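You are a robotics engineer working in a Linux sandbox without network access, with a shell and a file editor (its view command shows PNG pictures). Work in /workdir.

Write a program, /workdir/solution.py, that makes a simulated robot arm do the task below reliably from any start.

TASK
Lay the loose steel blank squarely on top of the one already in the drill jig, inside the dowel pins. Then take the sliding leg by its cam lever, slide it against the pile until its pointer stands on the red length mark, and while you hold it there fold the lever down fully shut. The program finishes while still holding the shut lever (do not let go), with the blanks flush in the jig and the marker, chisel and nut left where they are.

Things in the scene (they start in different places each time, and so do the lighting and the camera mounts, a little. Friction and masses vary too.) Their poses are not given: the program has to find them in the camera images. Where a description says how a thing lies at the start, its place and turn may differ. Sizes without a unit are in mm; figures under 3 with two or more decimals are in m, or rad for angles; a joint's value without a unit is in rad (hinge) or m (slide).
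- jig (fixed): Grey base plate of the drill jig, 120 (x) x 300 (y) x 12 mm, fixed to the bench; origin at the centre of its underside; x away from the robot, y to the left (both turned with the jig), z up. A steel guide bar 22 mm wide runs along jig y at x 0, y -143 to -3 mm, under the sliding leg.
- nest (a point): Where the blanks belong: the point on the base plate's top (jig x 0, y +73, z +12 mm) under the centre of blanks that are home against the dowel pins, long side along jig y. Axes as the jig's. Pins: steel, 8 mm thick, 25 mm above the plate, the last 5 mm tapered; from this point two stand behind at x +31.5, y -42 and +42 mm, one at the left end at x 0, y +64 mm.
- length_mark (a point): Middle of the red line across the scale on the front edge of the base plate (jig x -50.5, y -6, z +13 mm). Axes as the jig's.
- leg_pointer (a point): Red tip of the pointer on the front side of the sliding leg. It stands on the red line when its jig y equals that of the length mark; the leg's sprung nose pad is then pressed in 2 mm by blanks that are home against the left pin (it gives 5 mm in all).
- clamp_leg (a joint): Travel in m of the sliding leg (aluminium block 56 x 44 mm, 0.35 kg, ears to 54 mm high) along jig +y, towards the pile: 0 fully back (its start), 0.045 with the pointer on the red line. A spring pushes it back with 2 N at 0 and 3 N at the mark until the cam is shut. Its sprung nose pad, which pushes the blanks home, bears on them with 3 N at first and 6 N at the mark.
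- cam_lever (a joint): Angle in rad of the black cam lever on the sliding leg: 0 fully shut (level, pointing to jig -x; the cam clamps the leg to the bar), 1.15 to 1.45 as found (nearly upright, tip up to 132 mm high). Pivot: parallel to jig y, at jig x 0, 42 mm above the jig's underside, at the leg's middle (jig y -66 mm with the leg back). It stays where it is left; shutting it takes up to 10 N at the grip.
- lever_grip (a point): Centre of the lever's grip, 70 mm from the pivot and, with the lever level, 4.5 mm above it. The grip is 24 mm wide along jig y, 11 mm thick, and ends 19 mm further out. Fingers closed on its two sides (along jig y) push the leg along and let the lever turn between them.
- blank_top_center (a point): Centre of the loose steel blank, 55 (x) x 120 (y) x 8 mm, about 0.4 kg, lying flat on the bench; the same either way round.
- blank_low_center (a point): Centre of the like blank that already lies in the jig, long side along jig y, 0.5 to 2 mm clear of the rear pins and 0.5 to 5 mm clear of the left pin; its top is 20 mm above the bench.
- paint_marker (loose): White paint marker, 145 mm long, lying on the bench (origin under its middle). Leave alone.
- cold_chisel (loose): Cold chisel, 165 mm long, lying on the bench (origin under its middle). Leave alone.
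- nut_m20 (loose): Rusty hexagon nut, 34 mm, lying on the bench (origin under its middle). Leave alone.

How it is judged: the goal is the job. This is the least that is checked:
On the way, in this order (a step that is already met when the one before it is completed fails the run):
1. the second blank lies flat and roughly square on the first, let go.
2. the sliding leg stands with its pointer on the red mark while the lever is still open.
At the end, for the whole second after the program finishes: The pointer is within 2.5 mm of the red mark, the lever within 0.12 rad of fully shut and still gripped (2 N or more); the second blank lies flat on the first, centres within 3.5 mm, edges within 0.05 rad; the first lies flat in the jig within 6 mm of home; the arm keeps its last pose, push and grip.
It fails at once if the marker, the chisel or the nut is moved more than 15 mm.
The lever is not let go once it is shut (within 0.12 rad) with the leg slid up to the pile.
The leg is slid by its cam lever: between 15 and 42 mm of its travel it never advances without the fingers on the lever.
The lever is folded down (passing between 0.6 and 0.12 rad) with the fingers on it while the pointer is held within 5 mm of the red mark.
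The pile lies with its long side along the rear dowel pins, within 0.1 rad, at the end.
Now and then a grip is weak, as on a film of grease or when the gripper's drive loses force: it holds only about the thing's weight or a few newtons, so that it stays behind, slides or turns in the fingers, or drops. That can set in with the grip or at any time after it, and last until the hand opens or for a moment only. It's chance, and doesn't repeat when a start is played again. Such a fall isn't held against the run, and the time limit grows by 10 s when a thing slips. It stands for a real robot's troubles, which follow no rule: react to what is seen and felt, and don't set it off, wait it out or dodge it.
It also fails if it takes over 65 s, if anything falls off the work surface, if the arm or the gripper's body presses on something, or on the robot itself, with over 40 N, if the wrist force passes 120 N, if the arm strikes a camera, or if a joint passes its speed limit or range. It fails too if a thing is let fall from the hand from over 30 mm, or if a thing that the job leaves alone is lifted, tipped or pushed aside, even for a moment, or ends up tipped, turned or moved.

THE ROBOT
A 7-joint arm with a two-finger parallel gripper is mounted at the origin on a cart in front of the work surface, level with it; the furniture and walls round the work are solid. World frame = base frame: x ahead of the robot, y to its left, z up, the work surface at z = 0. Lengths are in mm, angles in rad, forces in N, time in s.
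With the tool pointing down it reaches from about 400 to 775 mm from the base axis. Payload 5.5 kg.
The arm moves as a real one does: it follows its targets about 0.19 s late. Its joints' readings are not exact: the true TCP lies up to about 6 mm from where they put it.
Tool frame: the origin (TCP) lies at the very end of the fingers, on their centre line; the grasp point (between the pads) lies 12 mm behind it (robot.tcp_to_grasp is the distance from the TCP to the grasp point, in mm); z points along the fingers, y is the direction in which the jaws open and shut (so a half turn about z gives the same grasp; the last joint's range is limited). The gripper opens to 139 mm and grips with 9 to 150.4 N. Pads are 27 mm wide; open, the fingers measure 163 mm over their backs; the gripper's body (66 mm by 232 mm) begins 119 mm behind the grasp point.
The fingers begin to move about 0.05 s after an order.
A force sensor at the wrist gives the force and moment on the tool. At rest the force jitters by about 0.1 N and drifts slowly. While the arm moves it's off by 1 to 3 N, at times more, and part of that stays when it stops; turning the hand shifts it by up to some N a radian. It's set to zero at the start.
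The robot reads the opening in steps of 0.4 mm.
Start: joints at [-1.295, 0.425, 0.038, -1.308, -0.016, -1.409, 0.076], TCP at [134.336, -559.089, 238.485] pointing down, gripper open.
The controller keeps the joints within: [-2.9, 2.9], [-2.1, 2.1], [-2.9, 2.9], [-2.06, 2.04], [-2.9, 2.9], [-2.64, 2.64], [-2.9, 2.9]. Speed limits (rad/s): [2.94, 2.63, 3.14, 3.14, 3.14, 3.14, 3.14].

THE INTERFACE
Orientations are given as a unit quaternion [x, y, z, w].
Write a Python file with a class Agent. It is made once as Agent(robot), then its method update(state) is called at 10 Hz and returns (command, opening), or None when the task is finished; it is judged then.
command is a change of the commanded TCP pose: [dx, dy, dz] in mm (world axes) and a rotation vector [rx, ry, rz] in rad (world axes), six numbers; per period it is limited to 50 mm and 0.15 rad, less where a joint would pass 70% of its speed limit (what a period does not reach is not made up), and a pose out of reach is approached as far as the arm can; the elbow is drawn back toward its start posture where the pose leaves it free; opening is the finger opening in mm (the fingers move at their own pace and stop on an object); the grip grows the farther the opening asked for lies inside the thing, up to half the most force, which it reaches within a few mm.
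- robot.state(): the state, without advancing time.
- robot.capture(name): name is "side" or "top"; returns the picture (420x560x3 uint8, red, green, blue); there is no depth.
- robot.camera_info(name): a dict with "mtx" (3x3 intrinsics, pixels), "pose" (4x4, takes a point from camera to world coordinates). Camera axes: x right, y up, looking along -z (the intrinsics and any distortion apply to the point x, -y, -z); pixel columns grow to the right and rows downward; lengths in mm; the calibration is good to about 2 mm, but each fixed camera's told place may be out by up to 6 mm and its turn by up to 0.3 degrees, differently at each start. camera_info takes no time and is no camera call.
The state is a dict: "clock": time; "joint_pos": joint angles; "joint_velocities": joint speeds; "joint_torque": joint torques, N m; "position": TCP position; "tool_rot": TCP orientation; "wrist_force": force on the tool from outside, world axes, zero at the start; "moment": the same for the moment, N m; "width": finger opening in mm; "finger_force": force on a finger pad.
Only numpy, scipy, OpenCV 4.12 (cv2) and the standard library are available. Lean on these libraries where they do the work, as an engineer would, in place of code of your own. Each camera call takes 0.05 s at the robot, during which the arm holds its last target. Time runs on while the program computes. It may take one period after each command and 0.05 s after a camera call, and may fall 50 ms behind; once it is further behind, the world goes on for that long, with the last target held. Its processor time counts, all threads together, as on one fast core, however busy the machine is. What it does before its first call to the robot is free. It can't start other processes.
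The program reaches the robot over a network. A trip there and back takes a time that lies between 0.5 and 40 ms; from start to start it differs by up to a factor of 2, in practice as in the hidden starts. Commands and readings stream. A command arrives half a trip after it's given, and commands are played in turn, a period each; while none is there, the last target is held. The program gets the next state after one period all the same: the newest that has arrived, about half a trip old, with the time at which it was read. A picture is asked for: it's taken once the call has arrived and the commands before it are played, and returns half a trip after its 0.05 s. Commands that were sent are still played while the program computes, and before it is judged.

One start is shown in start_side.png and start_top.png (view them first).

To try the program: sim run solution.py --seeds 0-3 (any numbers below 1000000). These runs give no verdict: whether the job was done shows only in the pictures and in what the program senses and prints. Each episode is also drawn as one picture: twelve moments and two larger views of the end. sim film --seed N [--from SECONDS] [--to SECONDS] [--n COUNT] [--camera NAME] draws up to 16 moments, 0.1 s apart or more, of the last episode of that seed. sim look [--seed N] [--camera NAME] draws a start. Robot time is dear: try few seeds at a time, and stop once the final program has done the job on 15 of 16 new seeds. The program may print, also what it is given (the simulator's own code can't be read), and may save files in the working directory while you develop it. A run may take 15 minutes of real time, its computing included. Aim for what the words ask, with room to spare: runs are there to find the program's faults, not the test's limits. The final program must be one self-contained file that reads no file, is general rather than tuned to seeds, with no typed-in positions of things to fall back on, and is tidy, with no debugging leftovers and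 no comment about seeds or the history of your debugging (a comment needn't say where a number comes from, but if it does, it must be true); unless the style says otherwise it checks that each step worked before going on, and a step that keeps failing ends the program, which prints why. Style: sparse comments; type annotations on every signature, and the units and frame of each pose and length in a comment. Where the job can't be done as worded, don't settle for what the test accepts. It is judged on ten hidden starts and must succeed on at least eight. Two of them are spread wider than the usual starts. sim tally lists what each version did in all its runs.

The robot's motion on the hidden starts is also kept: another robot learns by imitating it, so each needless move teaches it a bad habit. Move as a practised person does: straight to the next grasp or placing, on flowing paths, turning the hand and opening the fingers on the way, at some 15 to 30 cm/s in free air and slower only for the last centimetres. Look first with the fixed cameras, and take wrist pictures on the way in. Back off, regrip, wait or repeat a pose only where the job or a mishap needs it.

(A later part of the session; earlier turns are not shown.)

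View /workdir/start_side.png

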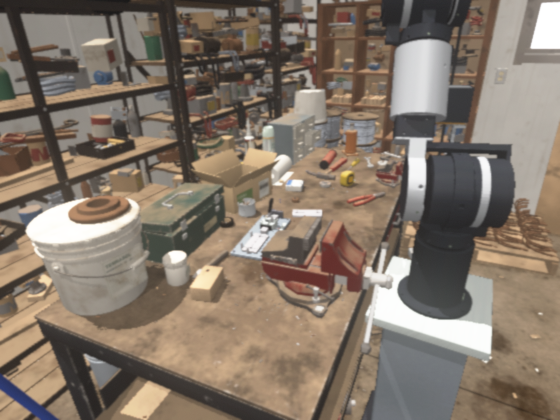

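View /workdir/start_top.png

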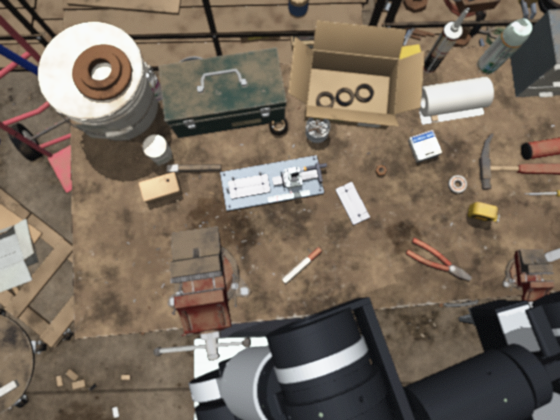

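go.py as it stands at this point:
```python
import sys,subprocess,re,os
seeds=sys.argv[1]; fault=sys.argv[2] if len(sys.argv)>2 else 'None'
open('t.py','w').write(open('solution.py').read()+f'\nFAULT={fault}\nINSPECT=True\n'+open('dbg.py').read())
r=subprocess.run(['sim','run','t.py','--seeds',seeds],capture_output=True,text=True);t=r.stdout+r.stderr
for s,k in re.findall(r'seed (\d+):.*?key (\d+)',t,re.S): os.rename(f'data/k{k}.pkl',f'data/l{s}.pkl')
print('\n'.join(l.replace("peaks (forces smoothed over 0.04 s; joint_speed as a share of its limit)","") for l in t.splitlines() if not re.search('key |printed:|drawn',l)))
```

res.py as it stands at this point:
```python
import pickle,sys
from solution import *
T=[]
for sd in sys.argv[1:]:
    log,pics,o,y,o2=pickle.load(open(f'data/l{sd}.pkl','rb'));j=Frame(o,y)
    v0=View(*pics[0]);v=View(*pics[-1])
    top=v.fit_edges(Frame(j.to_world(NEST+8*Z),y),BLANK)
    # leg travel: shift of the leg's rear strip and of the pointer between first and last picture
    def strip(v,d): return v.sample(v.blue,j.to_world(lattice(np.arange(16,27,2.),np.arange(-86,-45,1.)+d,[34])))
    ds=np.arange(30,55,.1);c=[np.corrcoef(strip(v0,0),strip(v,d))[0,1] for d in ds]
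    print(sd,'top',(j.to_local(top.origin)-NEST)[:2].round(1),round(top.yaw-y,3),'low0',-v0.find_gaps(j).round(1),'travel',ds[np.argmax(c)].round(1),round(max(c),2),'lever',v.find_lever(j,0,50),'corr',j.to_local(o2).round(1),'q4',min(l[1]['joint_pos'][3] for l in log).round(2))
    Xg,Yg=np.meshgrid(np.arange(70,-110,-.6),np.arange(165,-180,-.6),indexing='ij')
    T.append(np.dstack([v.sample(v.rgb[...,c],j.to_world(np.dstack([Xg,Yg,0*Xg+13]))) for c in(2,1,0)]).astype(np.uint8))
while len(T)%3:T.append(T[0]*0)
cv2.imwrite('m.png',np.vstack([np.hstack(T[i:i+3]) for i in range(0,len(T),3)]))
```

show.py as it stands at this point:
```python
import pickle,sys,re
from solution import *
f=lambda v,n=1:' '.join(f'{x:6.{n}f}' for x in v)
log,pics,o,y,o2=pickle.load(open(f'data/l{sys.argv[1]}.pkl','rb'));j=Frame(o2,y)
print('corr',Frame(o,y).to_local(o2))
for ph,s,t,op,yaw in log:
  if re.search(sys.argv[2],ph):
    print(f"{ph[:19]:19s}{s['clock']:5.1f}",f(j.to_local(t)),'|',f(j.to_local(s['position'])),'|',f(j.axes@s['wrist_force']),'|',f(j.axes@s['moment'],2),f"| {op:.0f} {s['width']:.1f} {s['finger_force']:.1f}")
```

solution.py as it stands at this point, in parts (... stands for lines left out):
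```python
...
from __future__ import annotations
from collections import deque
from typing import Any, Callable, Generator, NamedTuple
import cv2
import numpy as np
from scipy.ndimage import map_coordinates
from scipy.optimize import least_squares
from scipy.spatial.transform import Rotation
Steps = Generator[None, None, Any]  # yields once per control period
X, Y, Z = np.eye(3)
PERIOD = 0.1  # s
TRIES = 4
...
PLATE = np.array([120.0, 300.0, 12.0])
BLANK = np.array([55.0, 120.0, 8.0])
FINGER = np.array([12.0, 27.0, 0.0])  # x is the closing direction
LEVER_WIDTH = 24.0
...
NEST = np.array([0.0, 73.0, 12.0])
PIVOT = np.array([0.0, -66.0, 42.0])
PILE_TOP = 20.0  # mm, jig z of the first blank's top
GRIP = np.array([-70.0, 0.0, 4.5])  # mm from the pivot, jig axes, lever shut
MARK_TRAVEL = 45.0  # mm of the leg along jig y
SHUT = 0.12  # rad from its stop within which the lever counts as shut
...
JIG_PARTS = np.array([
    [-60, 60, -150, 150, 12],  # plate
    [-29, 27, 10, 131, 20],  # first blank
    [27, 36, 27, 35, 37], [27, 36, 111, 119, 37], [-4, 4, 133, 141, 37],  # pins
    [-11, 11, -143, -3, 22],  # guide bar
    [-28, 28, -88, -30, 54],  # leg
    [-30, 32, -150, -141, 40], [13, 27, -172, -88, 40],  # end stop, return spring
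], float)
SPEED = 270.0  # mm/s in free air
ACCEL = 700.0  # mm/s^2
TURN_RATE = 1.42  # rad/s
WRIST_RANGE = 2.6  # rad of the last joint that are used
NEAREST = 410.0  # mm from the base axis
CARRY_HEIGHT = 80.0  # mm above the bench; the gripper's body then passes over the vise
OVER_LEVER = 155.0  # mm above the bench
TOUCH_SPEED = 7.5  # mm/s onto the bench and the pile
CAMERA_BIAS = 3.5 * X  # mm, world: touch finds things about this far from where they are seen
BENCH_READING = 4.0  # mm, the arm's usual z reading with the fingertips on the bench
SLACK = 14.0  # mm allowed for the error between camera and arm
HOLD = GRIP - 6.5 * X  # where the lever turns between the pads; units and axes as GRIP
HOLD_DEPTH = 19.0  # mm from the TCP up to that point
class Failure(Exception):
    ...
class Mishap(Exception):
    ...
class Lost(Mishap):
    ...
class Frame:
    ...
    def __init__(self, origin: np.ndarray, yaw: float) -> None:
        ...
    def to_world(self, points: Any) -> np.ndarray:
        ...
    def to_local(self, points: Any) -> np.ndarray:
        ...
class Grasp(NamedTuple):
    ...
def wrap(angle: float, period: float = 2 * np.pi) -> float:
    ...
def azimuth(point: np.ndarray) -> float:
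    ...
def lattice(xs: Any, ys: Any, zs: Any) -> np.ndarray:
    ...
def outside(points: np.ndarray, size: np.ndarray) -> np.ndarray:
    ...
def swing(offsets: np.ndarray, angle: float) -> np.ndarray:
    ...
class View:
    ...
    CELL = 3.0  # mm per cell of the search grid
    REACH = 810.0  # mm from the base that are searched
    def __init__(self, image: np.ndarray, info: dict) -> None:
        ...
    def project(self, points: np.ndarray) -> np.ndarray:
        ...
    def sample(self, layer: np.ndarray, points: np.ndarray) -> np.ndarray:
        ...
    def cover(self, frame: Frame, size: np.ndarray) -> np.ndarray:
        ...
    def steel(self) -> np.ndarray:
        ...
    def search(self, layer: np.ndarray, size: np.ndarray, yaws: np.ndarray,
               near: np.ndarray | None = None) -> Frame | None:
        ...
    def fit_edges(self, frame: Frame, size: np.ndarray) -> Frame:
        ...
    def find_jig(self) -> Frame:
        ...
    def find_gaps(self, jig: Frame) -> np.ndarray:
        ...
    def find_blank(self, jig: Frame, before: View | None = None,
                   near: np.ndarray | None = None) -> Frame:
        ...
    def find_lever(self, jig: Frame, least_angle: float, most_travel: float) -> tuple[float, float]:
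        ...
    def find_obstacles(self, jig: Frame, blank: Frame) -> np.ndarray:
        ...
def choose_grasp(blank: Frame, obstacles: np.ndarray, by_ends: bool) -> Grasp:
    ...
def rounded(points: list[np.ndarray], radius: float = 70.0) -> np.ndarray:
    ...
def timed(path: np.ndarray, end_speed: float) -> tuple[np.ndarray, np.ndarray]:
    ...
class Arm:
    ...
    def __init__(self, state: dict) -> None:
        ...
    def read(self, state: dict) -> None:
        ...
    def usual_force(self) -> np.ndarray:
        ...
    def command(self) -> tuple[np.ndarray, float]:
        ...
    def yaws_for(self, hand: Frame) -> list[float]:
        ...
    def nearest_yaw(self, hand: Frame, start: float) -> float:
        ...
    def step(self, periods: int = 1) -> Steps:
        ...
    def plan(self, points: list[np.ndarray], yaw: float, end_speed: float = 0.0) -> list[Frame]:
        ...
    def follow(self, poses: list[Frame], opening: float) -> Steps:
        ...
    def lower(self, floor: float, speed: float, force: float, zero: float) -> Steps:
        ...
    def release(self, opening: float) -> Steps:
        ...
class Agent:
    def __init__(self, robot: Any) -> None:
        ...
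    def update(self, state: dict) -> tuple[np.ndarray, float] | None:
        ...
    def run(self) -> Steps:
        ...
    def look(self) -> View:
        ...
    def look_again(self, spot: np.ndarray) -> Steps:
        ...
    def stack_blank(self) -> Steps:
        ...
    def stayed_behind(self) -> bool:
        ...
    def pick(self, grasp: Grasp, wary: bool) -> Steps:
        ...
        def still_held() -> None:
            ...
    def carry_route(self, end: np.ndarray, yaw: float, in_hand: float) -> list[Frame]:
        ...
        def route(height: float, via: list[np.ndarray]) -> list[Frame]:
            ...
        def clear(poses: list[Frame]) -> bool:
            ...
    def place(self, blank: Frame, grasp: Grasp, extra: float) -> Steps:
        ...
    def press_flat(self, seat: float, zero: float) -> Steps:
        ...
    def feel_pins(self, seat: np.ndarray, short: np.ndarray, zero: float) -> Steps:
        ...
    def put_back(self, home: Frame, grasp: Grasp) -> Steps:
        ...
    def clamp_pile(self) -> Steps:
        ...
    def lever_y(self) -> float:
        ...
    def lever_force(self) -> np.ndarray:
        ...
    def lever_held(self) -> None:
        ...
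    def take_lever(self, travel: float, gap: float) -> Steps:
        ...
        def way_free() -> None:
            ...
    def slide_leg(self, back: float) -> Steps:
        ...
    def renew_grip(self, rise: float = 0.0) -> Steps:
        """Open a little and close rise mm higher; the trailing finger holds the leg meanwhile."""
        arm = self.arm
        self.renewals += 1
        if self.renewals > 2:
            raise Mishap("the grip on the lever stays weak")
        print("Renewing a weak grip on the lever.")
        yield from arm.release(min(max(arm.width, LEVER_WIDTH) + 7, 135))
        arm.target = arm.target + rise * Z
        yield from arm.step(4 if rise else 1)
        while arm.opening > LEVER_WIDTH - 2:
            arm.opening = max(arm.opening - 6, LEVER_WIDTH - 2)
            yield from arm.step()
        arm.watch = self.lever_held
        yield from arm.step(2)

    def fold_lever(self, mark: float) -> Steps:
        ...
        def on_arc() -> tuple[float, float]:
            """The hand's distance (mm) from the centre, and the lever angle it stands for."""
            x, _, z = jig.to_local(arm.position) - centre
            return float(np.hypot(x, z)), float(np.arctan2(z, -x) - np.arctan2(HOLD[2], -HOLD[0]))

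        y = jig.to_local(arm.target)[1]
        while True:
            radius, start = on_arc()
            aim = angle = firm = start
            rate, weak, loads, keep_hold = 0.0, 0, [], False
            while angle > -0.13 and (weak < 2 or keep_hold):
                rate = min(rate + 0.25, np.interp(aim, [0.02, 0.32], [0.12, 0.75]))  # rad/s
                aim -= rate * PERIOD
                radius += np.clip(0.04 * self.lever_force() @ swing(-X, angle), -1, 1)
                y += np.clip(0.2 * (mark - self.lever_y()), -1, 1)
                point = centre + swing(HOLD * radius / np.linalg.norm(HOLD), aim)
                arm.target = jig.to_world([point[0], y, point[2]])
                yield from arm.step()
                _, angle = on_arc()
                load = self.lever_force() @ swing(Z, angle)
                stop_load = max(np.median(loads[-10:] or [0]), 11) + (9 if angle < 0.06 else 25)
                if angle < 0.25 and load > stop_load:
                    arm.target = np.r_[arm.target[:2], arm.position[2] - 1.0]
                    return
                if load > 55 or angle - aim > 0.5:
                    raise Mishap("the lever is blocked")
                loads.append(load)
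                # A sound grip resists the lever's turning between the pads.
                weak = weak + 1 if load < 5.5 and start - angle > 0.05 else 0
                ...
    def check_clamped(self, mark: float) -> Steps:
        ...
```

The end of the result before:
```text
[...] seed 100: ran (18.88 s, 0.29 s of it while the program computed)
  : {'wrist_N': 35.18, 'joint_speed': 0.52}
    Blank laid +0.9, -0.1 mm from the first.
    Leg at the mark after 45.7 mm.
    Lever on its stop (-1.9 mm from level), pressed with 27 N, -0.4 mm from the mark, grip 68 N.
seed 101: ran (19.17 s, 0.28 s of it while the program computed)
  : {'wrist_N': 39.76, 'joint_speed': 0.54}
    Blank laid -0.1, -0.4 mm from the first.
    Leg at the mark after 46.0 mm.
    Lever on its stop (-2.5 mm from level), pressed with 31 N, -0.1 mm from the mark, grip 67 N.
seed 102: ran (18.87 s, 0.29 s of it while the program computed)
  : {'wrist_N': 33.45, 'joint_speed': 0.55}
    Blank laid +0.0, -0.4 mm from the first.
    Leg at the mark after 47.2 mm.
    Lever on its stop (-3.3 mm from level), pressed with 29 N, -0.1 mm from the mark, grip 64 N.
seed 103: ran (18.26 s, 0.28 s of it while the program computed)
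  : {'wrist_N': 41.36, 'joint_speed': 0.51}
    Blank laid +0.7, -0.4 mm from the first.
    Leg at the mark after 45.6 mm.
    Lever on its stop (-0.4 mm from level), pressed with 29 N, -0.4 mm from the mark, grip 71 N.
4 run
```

```bash
cd /workdir; for r in 104-109 110-115; do sim run solution.py --seeds $r | grep -v -e printed | sed 's/peaks.*limit)//'; done; sim tally | tail -4
```

```text
seed 104: ran (18.77 s, 0.28 s of it while the program computed)
  : {'wrist_N': 41.03, 'joint_speed': 0.53}
    Blank laid -0.1, -0.4 mm from the first.
    Leg at the mark after 45.6 mm.
    Lever on its stop (-2.6 mm from level), pressed with 31 N, -0.0 mm from the mark, grip 66 N.
seed 105: ran (18.87 s, 0.29 s of it while the program computed)
  : {'wrist_N': 43.01, 'joint_speed': 0.54}
    Blank laid +0.4, -0.2 mm from the first.
    Leg at the mark after 46.7 mm.
    Lever on its stop (-4.3 mm from level), pressed with 36 N, -0.1 mm from the mark, grip 64 N.
seed 106: ran (18.77 s, 0.29 s of it while the program computed)
  : {'wrist_N': 38.56, 'joint_speed': 0.53}
    Blank laid +0.7, -0.2 mm from the first.
    Leg at the mark after 45.3 mm.
    Lever on its stop (+0.4 mm from level), pressed with 26 N, -0.2 mm from the mark, grip 72 N.
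seed 107: ran (18.67 s, 0.28 s of it while the program computed)
  : {'wrist_N': 33.53, 'joint_speed': 0.51}
    Blank laid +0.4, -0.4 mm from the first.
    Leg at the mark after 45.2 mm.
    Lever on its stop (-2.1 mm from level), pressed with 23 N, +0.1 mm from the mark, grip 67 N.
seed 108: ran (24.78 s, 0.34 s of it while the program computed)
  : {'wrist_N': 31.1, 'joint_speed': 0.51}
    Blank laid +0.4, -0.9 mm from the first.
    Mishap: a finger came down on the lever.
    Leg at the mark after 45.2 mm.
    Lever on its stop (-2.8 mm from level), pressed with 16 N, -0.1 mm from the mark, grip 66 N.
seed 109: ran (20.07 s, 0.28 s of it while the program computed)
  : {'wrist_N': 40.11, 'joint_speed': 0.35}
    Blank laid -0.2, -0.4 mm from the first.
    Leg at the mark after 45.3 mm.
    Lever on its stop (-2.2 mm from level), pressed with 14 N, +0.1 mm from the mark, grip 68 N.
seed 104 drawn, picture: /workdir/pics/film_44_104.png
seed 105 drawn, picture: /workdir/pics/film_44_105.png
seed 106 drawn, picture: /workdir/pics/film_44_106.png
seed 107 drawn, picture: /workdir/pics/film_44_107.png
seed 108 drawn, picture: /workdir/pics/film_44_108.png
seed 109 drawn, picture: /workdir/pics/film_44_109.png
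6 run
seed 110: ran (40.43 s, 0.42 s of it while the program computed)
  : {'wrist_N': 31.68, 'joint_speed': 0.35}
    Blank laid +0.2, -0.3 mm from the first.
    Leg at the mark after 45.9 mm.
    Renewing a weak grip on the lever.
    Renewing a weak grip on the lever.
    Mishap: the grip on the lever stays weak.
    Leg at the mark after 46.2 mm.
    Renewing a weak grip on the lever.
    Renewing a weak grip on the lever.
    Mishap: the grip on the lever stays weak.
    Leg at the mark after 47.4 mm.
    Lever on its stop (+1.2 mm from level), pressed with 19 N, +0.2 mm from the mark, grip 67 N.
seed 111: ran (19.97 s, 0.29 s of it while the program computed)
  : {'wrist_N': 57.36, 'joint_speed': 0.5}
    Blank laid +0.4, -0.5 mm from the first.
    Leg at the mark after 45.5 mm.
    Lever on its stop (+0.1 mm from level), pressed with 20 N, -0.1 mm from the mark, grip 71 N.
seed 112: ran (18.68 s, 0.29 s of it while the program computed)
  : {'wrist_N': 37.75, 'joint_speed': 0.51}
    Blank laid +0.5, -0.4 mm from the first.
    Leg at the mark after 46.6 mm.
    Lever on its stop (-2.4 mm from level), pressed with 30 N, -0.5 mm from the mark, grip 67 N.
seed 113: ran (21.38 s, 0.29 s of it while the program computed)
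  : {'wrist_N': 38.52, 'joint_speed': 0.51}
    Mishap: the blank slipped out of the fingers.
    Blank laid +0.6, -0.4 mm from the first.
    Leg at the mark after 46.1 mm.
    Lever on its stop (-1.8 mm from level), pressed with 27 N, -0.4 mm from the mark, grip 68 N.
seed 114: ran (19.37 s, 0.29 s of it while the program computed)
  : {'wrist_N': 37.22, 'joint_speed': 0.53}
    Blank laid +0.4, -0.3 mm from the first.
    Leg at the mark after 45.6 mm.
    Lever on its stop (-2.1 mm from level), pressed with 28 N, -0.4 mm from the mark, grip 69 N.
seed 115: ran (18.57 s, 0.29 s of it while the program computed)
  : {'wrist_N': 36.96, 'joint_speed': 0.52}
    Blank laid -0.3, -0.4 mm from the first.
    Leg at the mark after 46.1 mm.
    Lever on its stop (-2.3 mm from level), pressed with 28 N, -0.1 mm from the mark, grip 67 N.
seed 110 drawn, picture: /workdir/pics/film_50_110.png
seed 111 drawn, picture: /workdir/pics/film_50_111.png
seed 112 drawn, picture: /workdir/pics/film_50_112.png
seed 113 drawn, picture: /workdir/pics/film_50_113.png
seed 114 drawn, picture: /workdir/pics/film_50_114.png
seed 115 drawn, picture: /workdir/pics/film_50_115.png
6 run
version 16, t.py: 1 runs, on seeds 15; peak wrist force 38 N, highest fall 0 mm, largest shift of a thing to be left alone 0 mm
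version 17, t.py: 1 runs, on seeds 15; peak wrist force 36 N, highest fall 20 mm, largest shift of a thing to be left alone 0 mm
version 18, t.py: 1 runs, on seeds 13; peak wrist force 124 N, highest fall 23 mm, largest shift of a thing to be left alone 0 mm
version 19, solution.py as it stands: 16 runs, on seeds 100-115; peak wrist force 57 N, highest fall 0 mm, largest shift of a thing to be left alone 0 mm
```

```bash
cd /workdir; python3 go.py 108; python3 go.py 110; python3 res.py 108 110; python3 show.py 108 'place/rel|take_leve|^release' | head -28| cut -c1-140; python3 show.py 110 'fold' | head -75 | cut -c1-140
```

```text
seed 108: ran (29.12 s, 0.33 s of it while the program computed)
  : {'wrist_N': 34.35, 'joint_speed': 0.51}
    Blank laid +0.4, -1.0 mm from the first.
    Mishap: a finger came down on the lever.
    Leg at the mark after 45.1 mm.
    Lever on its stop (-2.7 mm from level), pressed with 13 N, -0.1 mm from the mark, grip 66 N.
    T 23.4
1 run
seed 110: ran (34.35 s, 0.35 s of it while the program computed)
  : {'wrist_N': 30.4, 'joint_speed': 0.35}
    Blank laid +0.2, -0.4 mm from the first.
    Leg at the mark after 46.0 mm.
    Renewing a weak grip on the lever.
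    Renewing a weak grip on the lever.
    Mishap: the grip on the lever stays weak.
    Leg at the mark after 46.2 mm.
    Lever on its stop (-5.3 mm from level), pressed with 21 N, -0.2 mm from the mark, grip 51 N.
    T 28.7
1 run
108 top [-0.5 -0.7] 0.002 low0 [-0.9 -2.6] travel 39.1 0.88 lever (0.1, 37.5) corr [ 1.5 -0.   4.6] q4 -1.62
110 top [-9.4 -0.9] -0.014 low0 [-1.2 -1.5] travel 40.1 0.77 lever (0.12, 39.0) corr [ 0.5 -0.   4.6] q4 -1.7
corr [ 1.46911164e+00 -1.01733735e-14  4.57797679e+00]
place/release        9.4   -0.9   73.0   20.0 |   -0.7   72.5   20.0 |   -4.4    4.3   23.1 |   1.35   0.71   0.06 | 64 54.2 75.3
place/release        9.5   -0.9   73.0   20.0 |   -0.3   72.1   19.7 |   -0.1   -0.1   -1.5 |   0.02   0.01   0.00 | 64 57.6 0.0
take_leve/follow     9.6   -0.9   73.0   23.0 |   -0.5   72.0   19.2 |   -0.3   -0.1   -0.6 |   0.03   0.02   0.01 | 64 63.3 0.0
take_leve/follow     9.7   -0.9   73.0   31.9 |   -0.8   72.0   19.2 |    0.0    0.0   -0.3 |   0.04  -0.07   0.01 | 64 64.1 0.0
take_leve/follow     9.8   -0.9   73.0   46.8 |   -2.2   72.3   19.6 |    0.2   -0.4   -1.2 |   0.04  -0.01   0.01 | 64 64.1 0.0
take_leve/follow     9.9   -0.9   73.0   67.7 |   -2.6   72.3   23.8 |    0.6    0.1   -1.8 |   0.02  -0.04   0.02 | 64 64.1 0.0
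take_leve/follow    10.0   -0.9   73.0   91.4 |   -2.3   72.3   34.1 |   -0.1   -0.2   -1.5 |  -0.05  -0.02   0.00 | 64 64.1 0.0
take_leve/follow    10.1   -1.2   70.7  112.4 |   -1.5   73.5   50.2 |    0.4   -0.0   -1.2 |   0.02  -0.03  -0.02 | 63 64.1 0.0
take_leve/follow    10.2   -2.2   64.6  129.7 |   -0.9   73.9   70.6 |    0.4    0.9   -1.0 |   0.04  -0.02  -0.02 | 62 63.3 0.0
take_leve/follow    10.3   -3.6   56.0  141.8 |   -0.2   73.4   92.8 |   -0.3    0.6    0.7 |   0.08  -0.04   0.00 | 62 62.9 0.0
take_leve/follow    10.4   -5.5   44.1  150.8 |   -0.2   70.3  113.4 |    0.1    0.5    0.5 |   0.09  -0.01  -0.00 | 61 62.2 0.0
take_leve/follow    10.5   -8.2   27.4  157.0 |   -1.0   64.2  130.2 |   -0.1    0.2    0.2 |   0.09  -0.03   0.00 | 60 61.4 0.0
take_leve/follow    10.6  -11.5    6.5  159.4 |   -2.6   55.1  142.6 |    1.0    1.2    1.1 |   0.12  -0.03  -0.00 | 60 60.6 0.0
take_leve/follow    10.7  -15.1  -16.1  158.2 |   -4.6   42.5  151.6 |   -0.7    1.3    0.5 |   0.13  -0.03   0.01 | 59 60.3 0.0
take_leve/follow    10.8  -18.1  -34.9  154.0 |   -7.2   25.7  157.5 |    0.5    0.2    1.0 |   0.11  -0.02   0.01 | 58 59.5 0.0
take_leve/follow    10.9  -20.4  -48.9  146.9 |  -10.3    5.3  160.3 |   -0.4   -0.1    0.5 |   0.05  -0.01   0.01 | 58 58.7 0.0
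take_leve/follow    11.0  -21.9  -58.7  136.3 |  -13.6  -15.9  160.2 |   -0.6    0.1    0.0 |  -0.06  -0.06   0.02 | 58 58.4 0.0
take_leve/follow    11.1  -22.7  -63.4  122.6 |  -17.4  -34.2  156.2 |   -0.3   -1.2    1.4 |  -0.08   0.04   0.01 | 58 58.0 0.0
take_leve/follow    11.2  -22.8  -64.0  108.1 |  -19.2  -48.5  148.9 |    0.4   -1.6    1.0 |  -0.09   0.01   0.01 | 58 58.0 0.0
take_leve/follow    11.3  -22.8  -64.0   99.2 |  -20.9  -58.1  138.3 |   -0.4   -1.4   -0.1 |  -0.09   0.00   0.03 | 58 58.0 0.0
take_leve/follow    11.4  -22.8  -64.0   96.2 |  -21.4  -62.5  125.3 |    0.2   -0.9   -0.8 |  -0.05  -0.01  -0.02 | 58 58.0 0.0
take_leve           11.5  -22.8  -64.0   96.2 |  -22.0  -64.2  112.8 |   -0.2   -0.9   -0.7 |  -0.04   0.00   0.01 | 52 58.0 0.0
take_leve           11.6  -22.8  -64.0   96.2 |  -22.9  -64.8  103.5 |   -0.2   -0.7   -1.2 |  -0.00   0.02   0.02 | 46 55.3 0.0
take_leve           11.7  -22.8  -64.0   96.2 |  -22.9  -64.3   99.0 |   -0.1    0.1   -0.8 |   0.02   0.01  -0.00 | 40 50.0 0.0
take_leve           11.8  -22.8  -64.0   96.2 |  -22.9  -64.0   97.6 |    0.0   -0.2   -0.0 |   0.01  -0.04  -0.02 | 34 44.0 0.0
take_leve           11.9  -22.8  -64.0   96.2 |  -23.2  -63.9   97.1 |   -0.4   -0.3    0.0 |   0.03  -0.00   0.01 | 28 37.9 0.0
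take_leve           12.0  -22.8  -64.0   96.2 |  -23.0  -64.2   97.0 |   -0.3   -0.3    0.1 |   0.00  -0.01   0.00 | 22 31.8 0.0
corr [ 5.29363820e-01 -8.81756802e-16  4.60453561e+00]
fold_leve           13.7  -23.9  -16.7   96.1 |  -22.1  -18.7   96.7 |    1.1   -7.7   -0.0 |  -2.49  -0.33  -0.13 | 22 23.1 47.2
fold_leve           13.8  -27.6  -16.7   94.8 |  -22.1  -18.1   96.6 |    1.2   -8.6    0.1 |  -2.74  -0.34  -0.14 | 22 23.1 47.2
fold_leve           13.9  -32.9  -16.8   92.6 |  -22.7  -17.8   96.4 |    1.5   -8.0    2.5 |  -2.59  -0.50  -0.10 | 22 23.1 46.9
fold_leve           14.0  -38.0  -16.9   90.0 |  -24.4  -18.1   95.8 |    2.9   -7.8    2.9 |  -2.48  -0.83  -0.09 | 22 23.1 46.6
fold_leve           14.1  -43.0  -16.9   87.0 |  -27.7  -18.4   94.6 |    3.2   -7.6    3.8 |  -2.35  -1.15  -0.09 | 22 23.1 46.0
fold_leve           14.2  -47.7  -16.8   83.6 |  -31.8  -18.7   92.8 |    5.1   -6.9    2.3 |  -2.21  -1.56  -0.09 | 22 23.1 45.4
fold_leve           14.3  -52.0  -16.7   79.8 |  -36.5  -18.8   90.5 |    5.5   -7.0    0.8 |  -2.19  -1.69  -0.07 | 22 23.1 44.5
fold_leve           14.4  -41.4  -16.7   87.6 |  -41.4  -18.7   87.5 |    4.2   -7.2    2.1 |  -2.19  -1.45  -0.12 | 22 23.1 43.7
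fold_leve           14.5  -41.4  -16.7   87.6 |  -46.1  -18.6   84.4 |    5.4   -7.5   -2.6 |  -2.29  -1.86  -0.08 | 22 23.1 43.1
fold_leve/renew_gri 14.6  -41.4  -16.7   87.6 |  -45.0  -18.3   85.2 |    8.3   -7.9  -12.3 |  -2.55  -2.13  -0.10 | 31 23.1 43.8
fold_leve/renew_gri 14.7  -41.4  -16.7   87.6 |  -42.2  -17.7   87.3 |    2.9   -5.8   -4.5 |  -1.91  -0.64  -0.03 | 31 26.2 3.8
fold_leve/renew_gri 14.8  -41.4  -16.7   90.5 |  -41.7  -17.0   87.6 |    1.4   -4.2   -4.3 |  -1.49  -0.40  -0.01 | 31 30.3 2.9
fold_leve/renew_gri 14.9  -41.4  -16.7   90.5 |  -41.3  -16.8   87.9 |    2.1   -4.1   -5.1 |  -1.41  -0.50   0.00 | 31 31.1 2.7
fold_leve/renew_gri 15.0  -41.4  -16.7   90.5 |  -41.5  -16.7   88.2 |    2.3   -4.1   -5.3 |  -1.41  -0.64  -0.00 | 31 31.1 2.8
fold_leve/renew_gri 15.1  -41.4  -16.7   90.5 |  -41.6  -16.7   88.9 |    2.1   -4.1   -5.0 |  -1.42  -0.54   0.00 | 31 31.1 2.7
fold_leve/renew_gri 15.2  -41.4  -16.7   90.5 |  -41.5  -16.7   89.4 |    2.2   -4.2   -5.1 |  -1.41  -0.52  -0.00 | 25 31.1 2.8
fold_leve/renew_gri 15.3  -41.4  -16.7   90.5 |  -41.3  -16.9   89.8 |    2.6   -6.5   -6.2 |  -1.95  -0.71  -0.01 | 22 28.4 3.8
fold_leve/renew_gri 15.4  -41.4  -16.7   90.5 |  -41.1  -17.7   90.0 |    3.9   -8.6   -7.6 |  -2.49  -0.95  -0.02 | 22 23.9 4.8
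fold_leve/renew_gri 15.5  -41.4  -16.7   90.5 |  -40.9  -17.9   90.0 |    3.1   -7.8   -7.2 |  -2.38  -0.73  -0.02 | 22 23.1 43.6
fold_leve           15.6  -42.2  -16.8   88.9 |  -40.7  -17.9   90.2 |    3.3   -8.1   -8.2 |  -2.42  -0.73  -0.03 | 22 23.1 44.1
fold_leve           15.7  -45.2  -16.9   86.4 |  -40.7  -17.9   90.2 |    4.2   -8.0   -7.9 |  -2.39  -0.99  -0.02 | 22 23.1 44.0
fold_leve           15.8  -49.7  -17.0   82.7 |  -41.3  -18.0   89.8 |    3.1   -7.7   -2.2 |  -2.29  -0.77   0.01 | 22 23.1 43.8
fold_leve           15.9  -54.3  -17.1   79.0 |  -43.1  -18.2   88.5 |   -1.4   -7.3    7.0 |  -2.25   0.20  -0.02 | 22 23.1 43.6
fold_leve           16.0  -58.6  -17.0   75.0 |  -46.4  -18.6   86.1 |   -3.7   -7.0   10.2 |  -2.05   0.68  -0.01 | 22 23.1 43.6
fold_leve           16.1  -50.2  -17.0   83.0 |  -50.2  -19.0   82.9 |   -2.4   -6.1    9.5 |  -1.93   0.40   0.01 | 22 23.1 43.6
fold_leve           16.2  -50.2  -17.0   83.0 |  -54.0  -18.9   79.7 |    0.8   -7.4    2.9 |  -2.11  -0.62   0.01 | 22 23.1 43.5
fold_leve/renew_gri 16.3  -50.2  -17.0   83.0 |  -53.4  -18.7   80.2 |    3.2   -7.5   -4.0 |  -2.24  -1.05  -0.03 | 31 23.1 43.8
fold_leve/renew_gri 16.4  -50.2  -17.0   83.0 |  -50.7  -18.0   82.8 |    2.5   -5.0   -3.5 |  -1.73  -0.60  -0.01 | 31 26.2 3.5
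fold_leve/renew_gri 16.5  -50.2  -17.0   86.4 |  -50.0  -17.1   83.4 |    2.1   -3.8   -4.2 |  -1.27  -0.56  -0.00 | 31 30.3 2.5
fold_leve/renew_gri 16.6  -50.2  -17.0   86.4 |  -49.8  -16.8   83.6 |    2.5   -3.9   -4.8 |  -1.26  -0.67  -0.01 | 31 31.1 2.5
fold_leve/renew_gri 16.7  -50.2  -17.0   86.4 |  -50.1  -16.8   84.1 |    2.5   -3.6   -4.0 |  -1.23  -0.58   0.02 | 31 31.1 2.4
fold_leve/renew_gri 16.8  -50.2  -17.0   86.4 |  -50.2  -16.7   84.8 |    2.3   -3.4   -4.2 |  -1.26  -0.58   0.00 | 31 31.1 2.4
fold_leve/renew_gri 16.9  -50.2  -17.0   86.4 |  -50.2  -16.8   85.4 |    2.3   -3.5   -4.4 |  -1.25  -0.57  -0.01 | 25 31.1 2.4
fold_leve/renew_gri 17.0  -50.2  -17.0   86.4 |  -50.2  -17.0   85.7 |    3.1   -6.2   -5.5 |  -1.90  -0.78   0.00 | 22 28.4 3.6
fold_leve/renew_gri 17.1  -50.2  -17.0   86.4 |  -50.1  -17.9   85.8 |    4.2   -8.3   -6.6 |  -2.42  -1.01  -0.00 | 22 23.9 4.7
fold_leve/renew_gri 17.2  -50.2  -17.0   86.4 |  -50.0  -18.1   85.8 |    3.2   -7.7   -5.5 |  -2.28  -0.74   0.02 | 22 23.1 43.8
fold_leve           17.3  -51.3  -17.1   84.5 |  -49.9  -18.1   85.9 |    2.8   -7.9   -5.6 |  -2.29  -0.69  -0.00 | 22 23.1 44.3
fold_leve           17.4  -54.1  -17.1   81.7 |  -49.8  -18.1   86.0 |    2.9   -7.9   -5.7 |  -2.29  -0.63   0.00 | 22 23.1 44.3
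fold_leve           17.5  -58.2  -17.2   77.4 |  -50.1  -18.1   85.7 |    3.4   -7.4   -2.2 |  -2.22  -0.80   0.01 | 22 23.1 44.2
fold_leve           17.6  -62.3  -17.2   72.9 |  -52.1  -18.3   84.0 |   -0.8   -7.4    4.6 |  -2.19   0.14   0.00 | 22 23.1 44.1
fold_leve           17.7  -66.1  -17.1   68.3 |  -55.1  -18.8   81.1 |   -2.4   -6.6    6.9 |  -1.98   0.52   0.01 | 22 23.1 44.1
fold_leve           17.8  -58.6  -17.1   77.3 |  -58.7  -19.1   77.4 |   -2.7   -6.3    7.1 |  -1.92   0.37   0.02 | 22 23.1 44.1
fold_leve           17.9  -58.6  -17.1   77.3 |  -62.1  -19.0   73.4 |    0.1   -7.0    2.6 |  -2.09  -0.49   0.02 | 22 23.1 44.0
fold_leve           25.7  -49.6  -15.6   81.3 |  -48.2  -18.6   82.8 |    3.3   -8.1   -5.7 |  -2.50  -0.88  -0.15 | 22 23.1 54.3
fold_leve           25.8  -52.2  -15.7   78.6 |  -48.2  -17.8   82.8 |    3.3   -8.8   -5.1 |  -2.74  -0.89  -0.16 | 22 23.1 54.3
fold_leve           25.9  -56.2  -15.8   74.5 |  -48.5  -17.6   82.5 |    3.1   -8.6   -1.8 |  -2.73  -0.75  -0.16 | 22 23.1 54.3
fold_leve           26.0  -59.9  -15.9   70.1 |  -50.0  -17.7   81.1 |    1.3   -8.3    2.2 |  -2.59  -0.49  -0.17 | 22 23.1 54.1
fold_leve           26.1  -63.4  -16.0   65.6 |  -52.6  -17.9   78.5 |   -0.2   -7.8    7.0 |  -2.53  -0.31  -0.17 | 22 23.1 54.0
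fold_leve           26.2  -66.6  -16.0   60.8 |  -55.7  -18.2   75.1 |   -0.1   -7.9    8.2 |  -2.42  -0.44  -0.10 | 22 23.1 53.6
fold_leve           26.3  -69.4  -16.1   55.8 |  -59.0  -18.1   71.1 |   -0.1   -7.8    7.7 |  -2.45  -0.65  -0.08 | 22 23.1 53.2
fold_leve           26.4  -71.8  -16.1   50.6 |  -62.3  -18.2   66.7 |    1.7   -7.8    6.5 |  -2.45  -0.82  -0.05 | 22 23.1 52.8
fold_leve           26.5  -73.6  -16.1   45.3 |  -65.1  -18.1   62.0 |    3.3   -7.8    5.4 |  -2.48  -1.26  -0.06 | 22 23.1 52.5
fold_leve           26.6  -74.7  -16.2   41.0 |  -67.5  -18.2   57.5 |    2.2   -7.6    6.1 |  -2.47  -1.03  -0.07 | 22 23.1 52.4
fold_leve           26.7  -75.4  -16.2   37.6 |  -69.4  -18.1   53.3 |    4.0   -8.0    5.6 |  -2.47  -1.55  -0.08 | 22 23.1 52.2
fold_leve           26.8  -75.9  -16.2   34.9 |  -71.3  -18.1   48.5 |    1.3   -8.2    6.1 |  -2.54  -0.83  -0.12 | 22 23.1 52.1
fold_leve           26.9  -76.2  -16.3   32.8 |  -72.7  -18.2   44.1 |    1.4   -8.3    6.3 |  -2.47  -0.73  -0.11 | 22 23.1 51.9
fold_leve           27.0  -76.4  -16.3   31.1 |  -73.6  -18.2   40.5 |    1.7   -7.9    5.0 |  -2.54  -0.77  -0.08 | 22 23.1 51.8
fold_leve           27.1  -76.5  -16.3   29.7 |  -74.2  -18.2   37.7 |    2.1   -7.7    5.6 |  -2.45  -0.83  -0.09 | 22 23.1 51.6
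fold_leve           27.2  -76.6  -16.3   28.7 |  -74.7  -18.2   35.5 |    0.4   -7.9    5.3 |  -2.51  -0.57  -0.11 | 22 23.1 51.6
fold_leve           27.3  -76.6  -16.3   27.8 |  -75.0  -18.2   33.8 |    1.9   -7.9    6.3 |  -2.44  -1.08  -0.11 | 22 23.1 51.5
fold_leve           27.4  -76.6  -16.3   26.8 |  -75.0  -18.3   32.3 |    0.8   -8.6    3.4 |  -2.65  -0.73  -0.14 | 22 23.1 51.6
fold_leve           27.5  -76.7  -16.3   25.9 |  -75.3  -18.2   31.2 |   -0.2   -8.1    6.5 |  -2.54  -0.39  -0.11 | 22 23.1 51.5
fold_leve           27.6  -76.8  -16.3   25.0 |  -75.5  -18.3   30.3 |   -1.5   -7.6    8.7 |  -2.45  -0.07  -0.10 | 22 23.1 51.4
fold_leve           27.7  -76.8  -16.3   24.1 |  -75.4  -18.3   29.4 |    0.2   -7.9    3.0 |  -2.43  -0.50  -0.11 | 22 23.1 51.5
fold_leve           27.8  -76.8  -16.4   23.2 |  -75.5  -18.2   28.3 |    0.2   -7.7    3.5 |  -2.46  -0.53  -0.11 | 22 23.1 51.5
fold_leve           27.9  -76.9  -16.4   22.2 |  -75.6  -18.3   27.4 |   -0.5   -7.4    6.2 |  -2.33  -0.27  -0.10 | 22 23.1 51.4
fold_leve           28.0  -76.9  -16.4   21.3 |  -75.8  -18.3   26.6 |   -1.5   -7.1    8.8 |  -2.26   0.03  -0.11 | 22 23.1 51.3
fold_leve           28.1  -76.9  -16.4   20.4 |  -75.7  -18.3   25.7 |   -0.1   -8.9    3.7 |  -2.69  -0.41  -0.16 | 22 23.1 51.6
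fold_leve           28.2  -76.9  -16.3   19.5 |  -75.7  -18.4   24.6 |   -0.2   -9.4    4.0 |  -2.81  -0.39  -0.16 | 22 23.1 51.5
fold_leve           28.3  -76.9  -16.3   18.5 |  -75.9  -18.3   23.8 |   -1.2   -9.2    7.0 |  -2.73  -0.15  -0.12 | 22 23.1 51.4
fold_leve           28.4  -76.9  -16.3   17.6 |  -76.0  -18.3   22.9 |   -2.6   -8.7   12.4 |  -2.62   0.25  -0.12 | 22 23.1 51.3
```

```bash
cd /workdir; cp solution.py keep.py; sed -i 's/load < 5.5 and/load < -50 and/; s/self.renewals > 2/self.renewals > 0/; s/^TRIES = 4/TRIES = 1/' solution.py; python3 go.py 0 "('fold_leve',0.0,24.3,9)"; cp keep.py solution.py; python3 - <<'E'
import pickle
from solution import *
log,pics,o,y,o2=pickle.load(open('data/l0.pkl','rb'));j=Frame(o2,y)
f0=[l for l in log if l[0]=='take_leve'][3][1]['wrist_force']
for ph,s,*_ in log:
  if ph=='fold_leve':
    x,_,z=j.to_local(s['position'])-PIVOT+19*Z;a=np.arctan2(z,-x)-.059;F=j.axes@(s['wrist_force']-f0);print(f"{a:.2f}:{F@swing(Z,a):.1f}",end='  ')
E
python3 res.py 0 108 110
```

View /workdir/m.png

```text
seed 0: ran (22.09 s, 0.35 s of it while the program computed)
  : {'wrist_N': 16.79, 'joint_speed': 0.52}
    Blank laid +0.3, -0.5 mm from the first.
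    Leg at the mark after 46.2 mm.
    inject 13.8
    Mishap: the grip on the lever stays weak.
    Stopped: the leg could not be clamped at the mark.
1 run
1.28:0.5  1.28:1.0  1.28:1.5  1.26:2.5  1.20:2.0  1.13:1.6  1.06:1.3  0.99:1.4  0.91:1.4  0.84:1.3  0.76:0.9  0.69:1.1  0.61:1.2  0.54:1.7  0.47:1.9  0.41:2.1  0.33:2.8  0.26:1.8  0.20:1.6  0.16:2.1  0.12:3.1  0.09:-0.4  0.06:4.1  0.05:-1.2  0.03:1.7  0.02:4.6  0.01:-1.1  -0.00:8.1  -0.01:8.3  -0.03:8.1  -0.04:7.9  -0.05:7.8  -0.06:8.3  -0.07:8.6  -0.09:8.9  -0.10:8.9  -0.11:8.4  -0.12:7.6  -0.14:7.3  -0.15:7.2  0 top [-0.3 -0.4] 0.0 low0 [-0.8 -0.8] travel 39.8 0.86 lever (0.13, 37.5) corr [-2.8  0.   4.2] q4 -1.66
108 top [-0.5 -0.7] 0.002 low0 [-0.9 -2.6] travel 39.1 0.88 lever (0.1, 37.5) corr [ 1.5 -0.   4.6] q4 -1.62
110 top [-9.4 -0.9] -0.014 low0 [-1.2 -1.5] travel 40.1 0.77 lever (0.12, 39.0) corr [ 0.5 -0.   4.6] q4 -1.7
```

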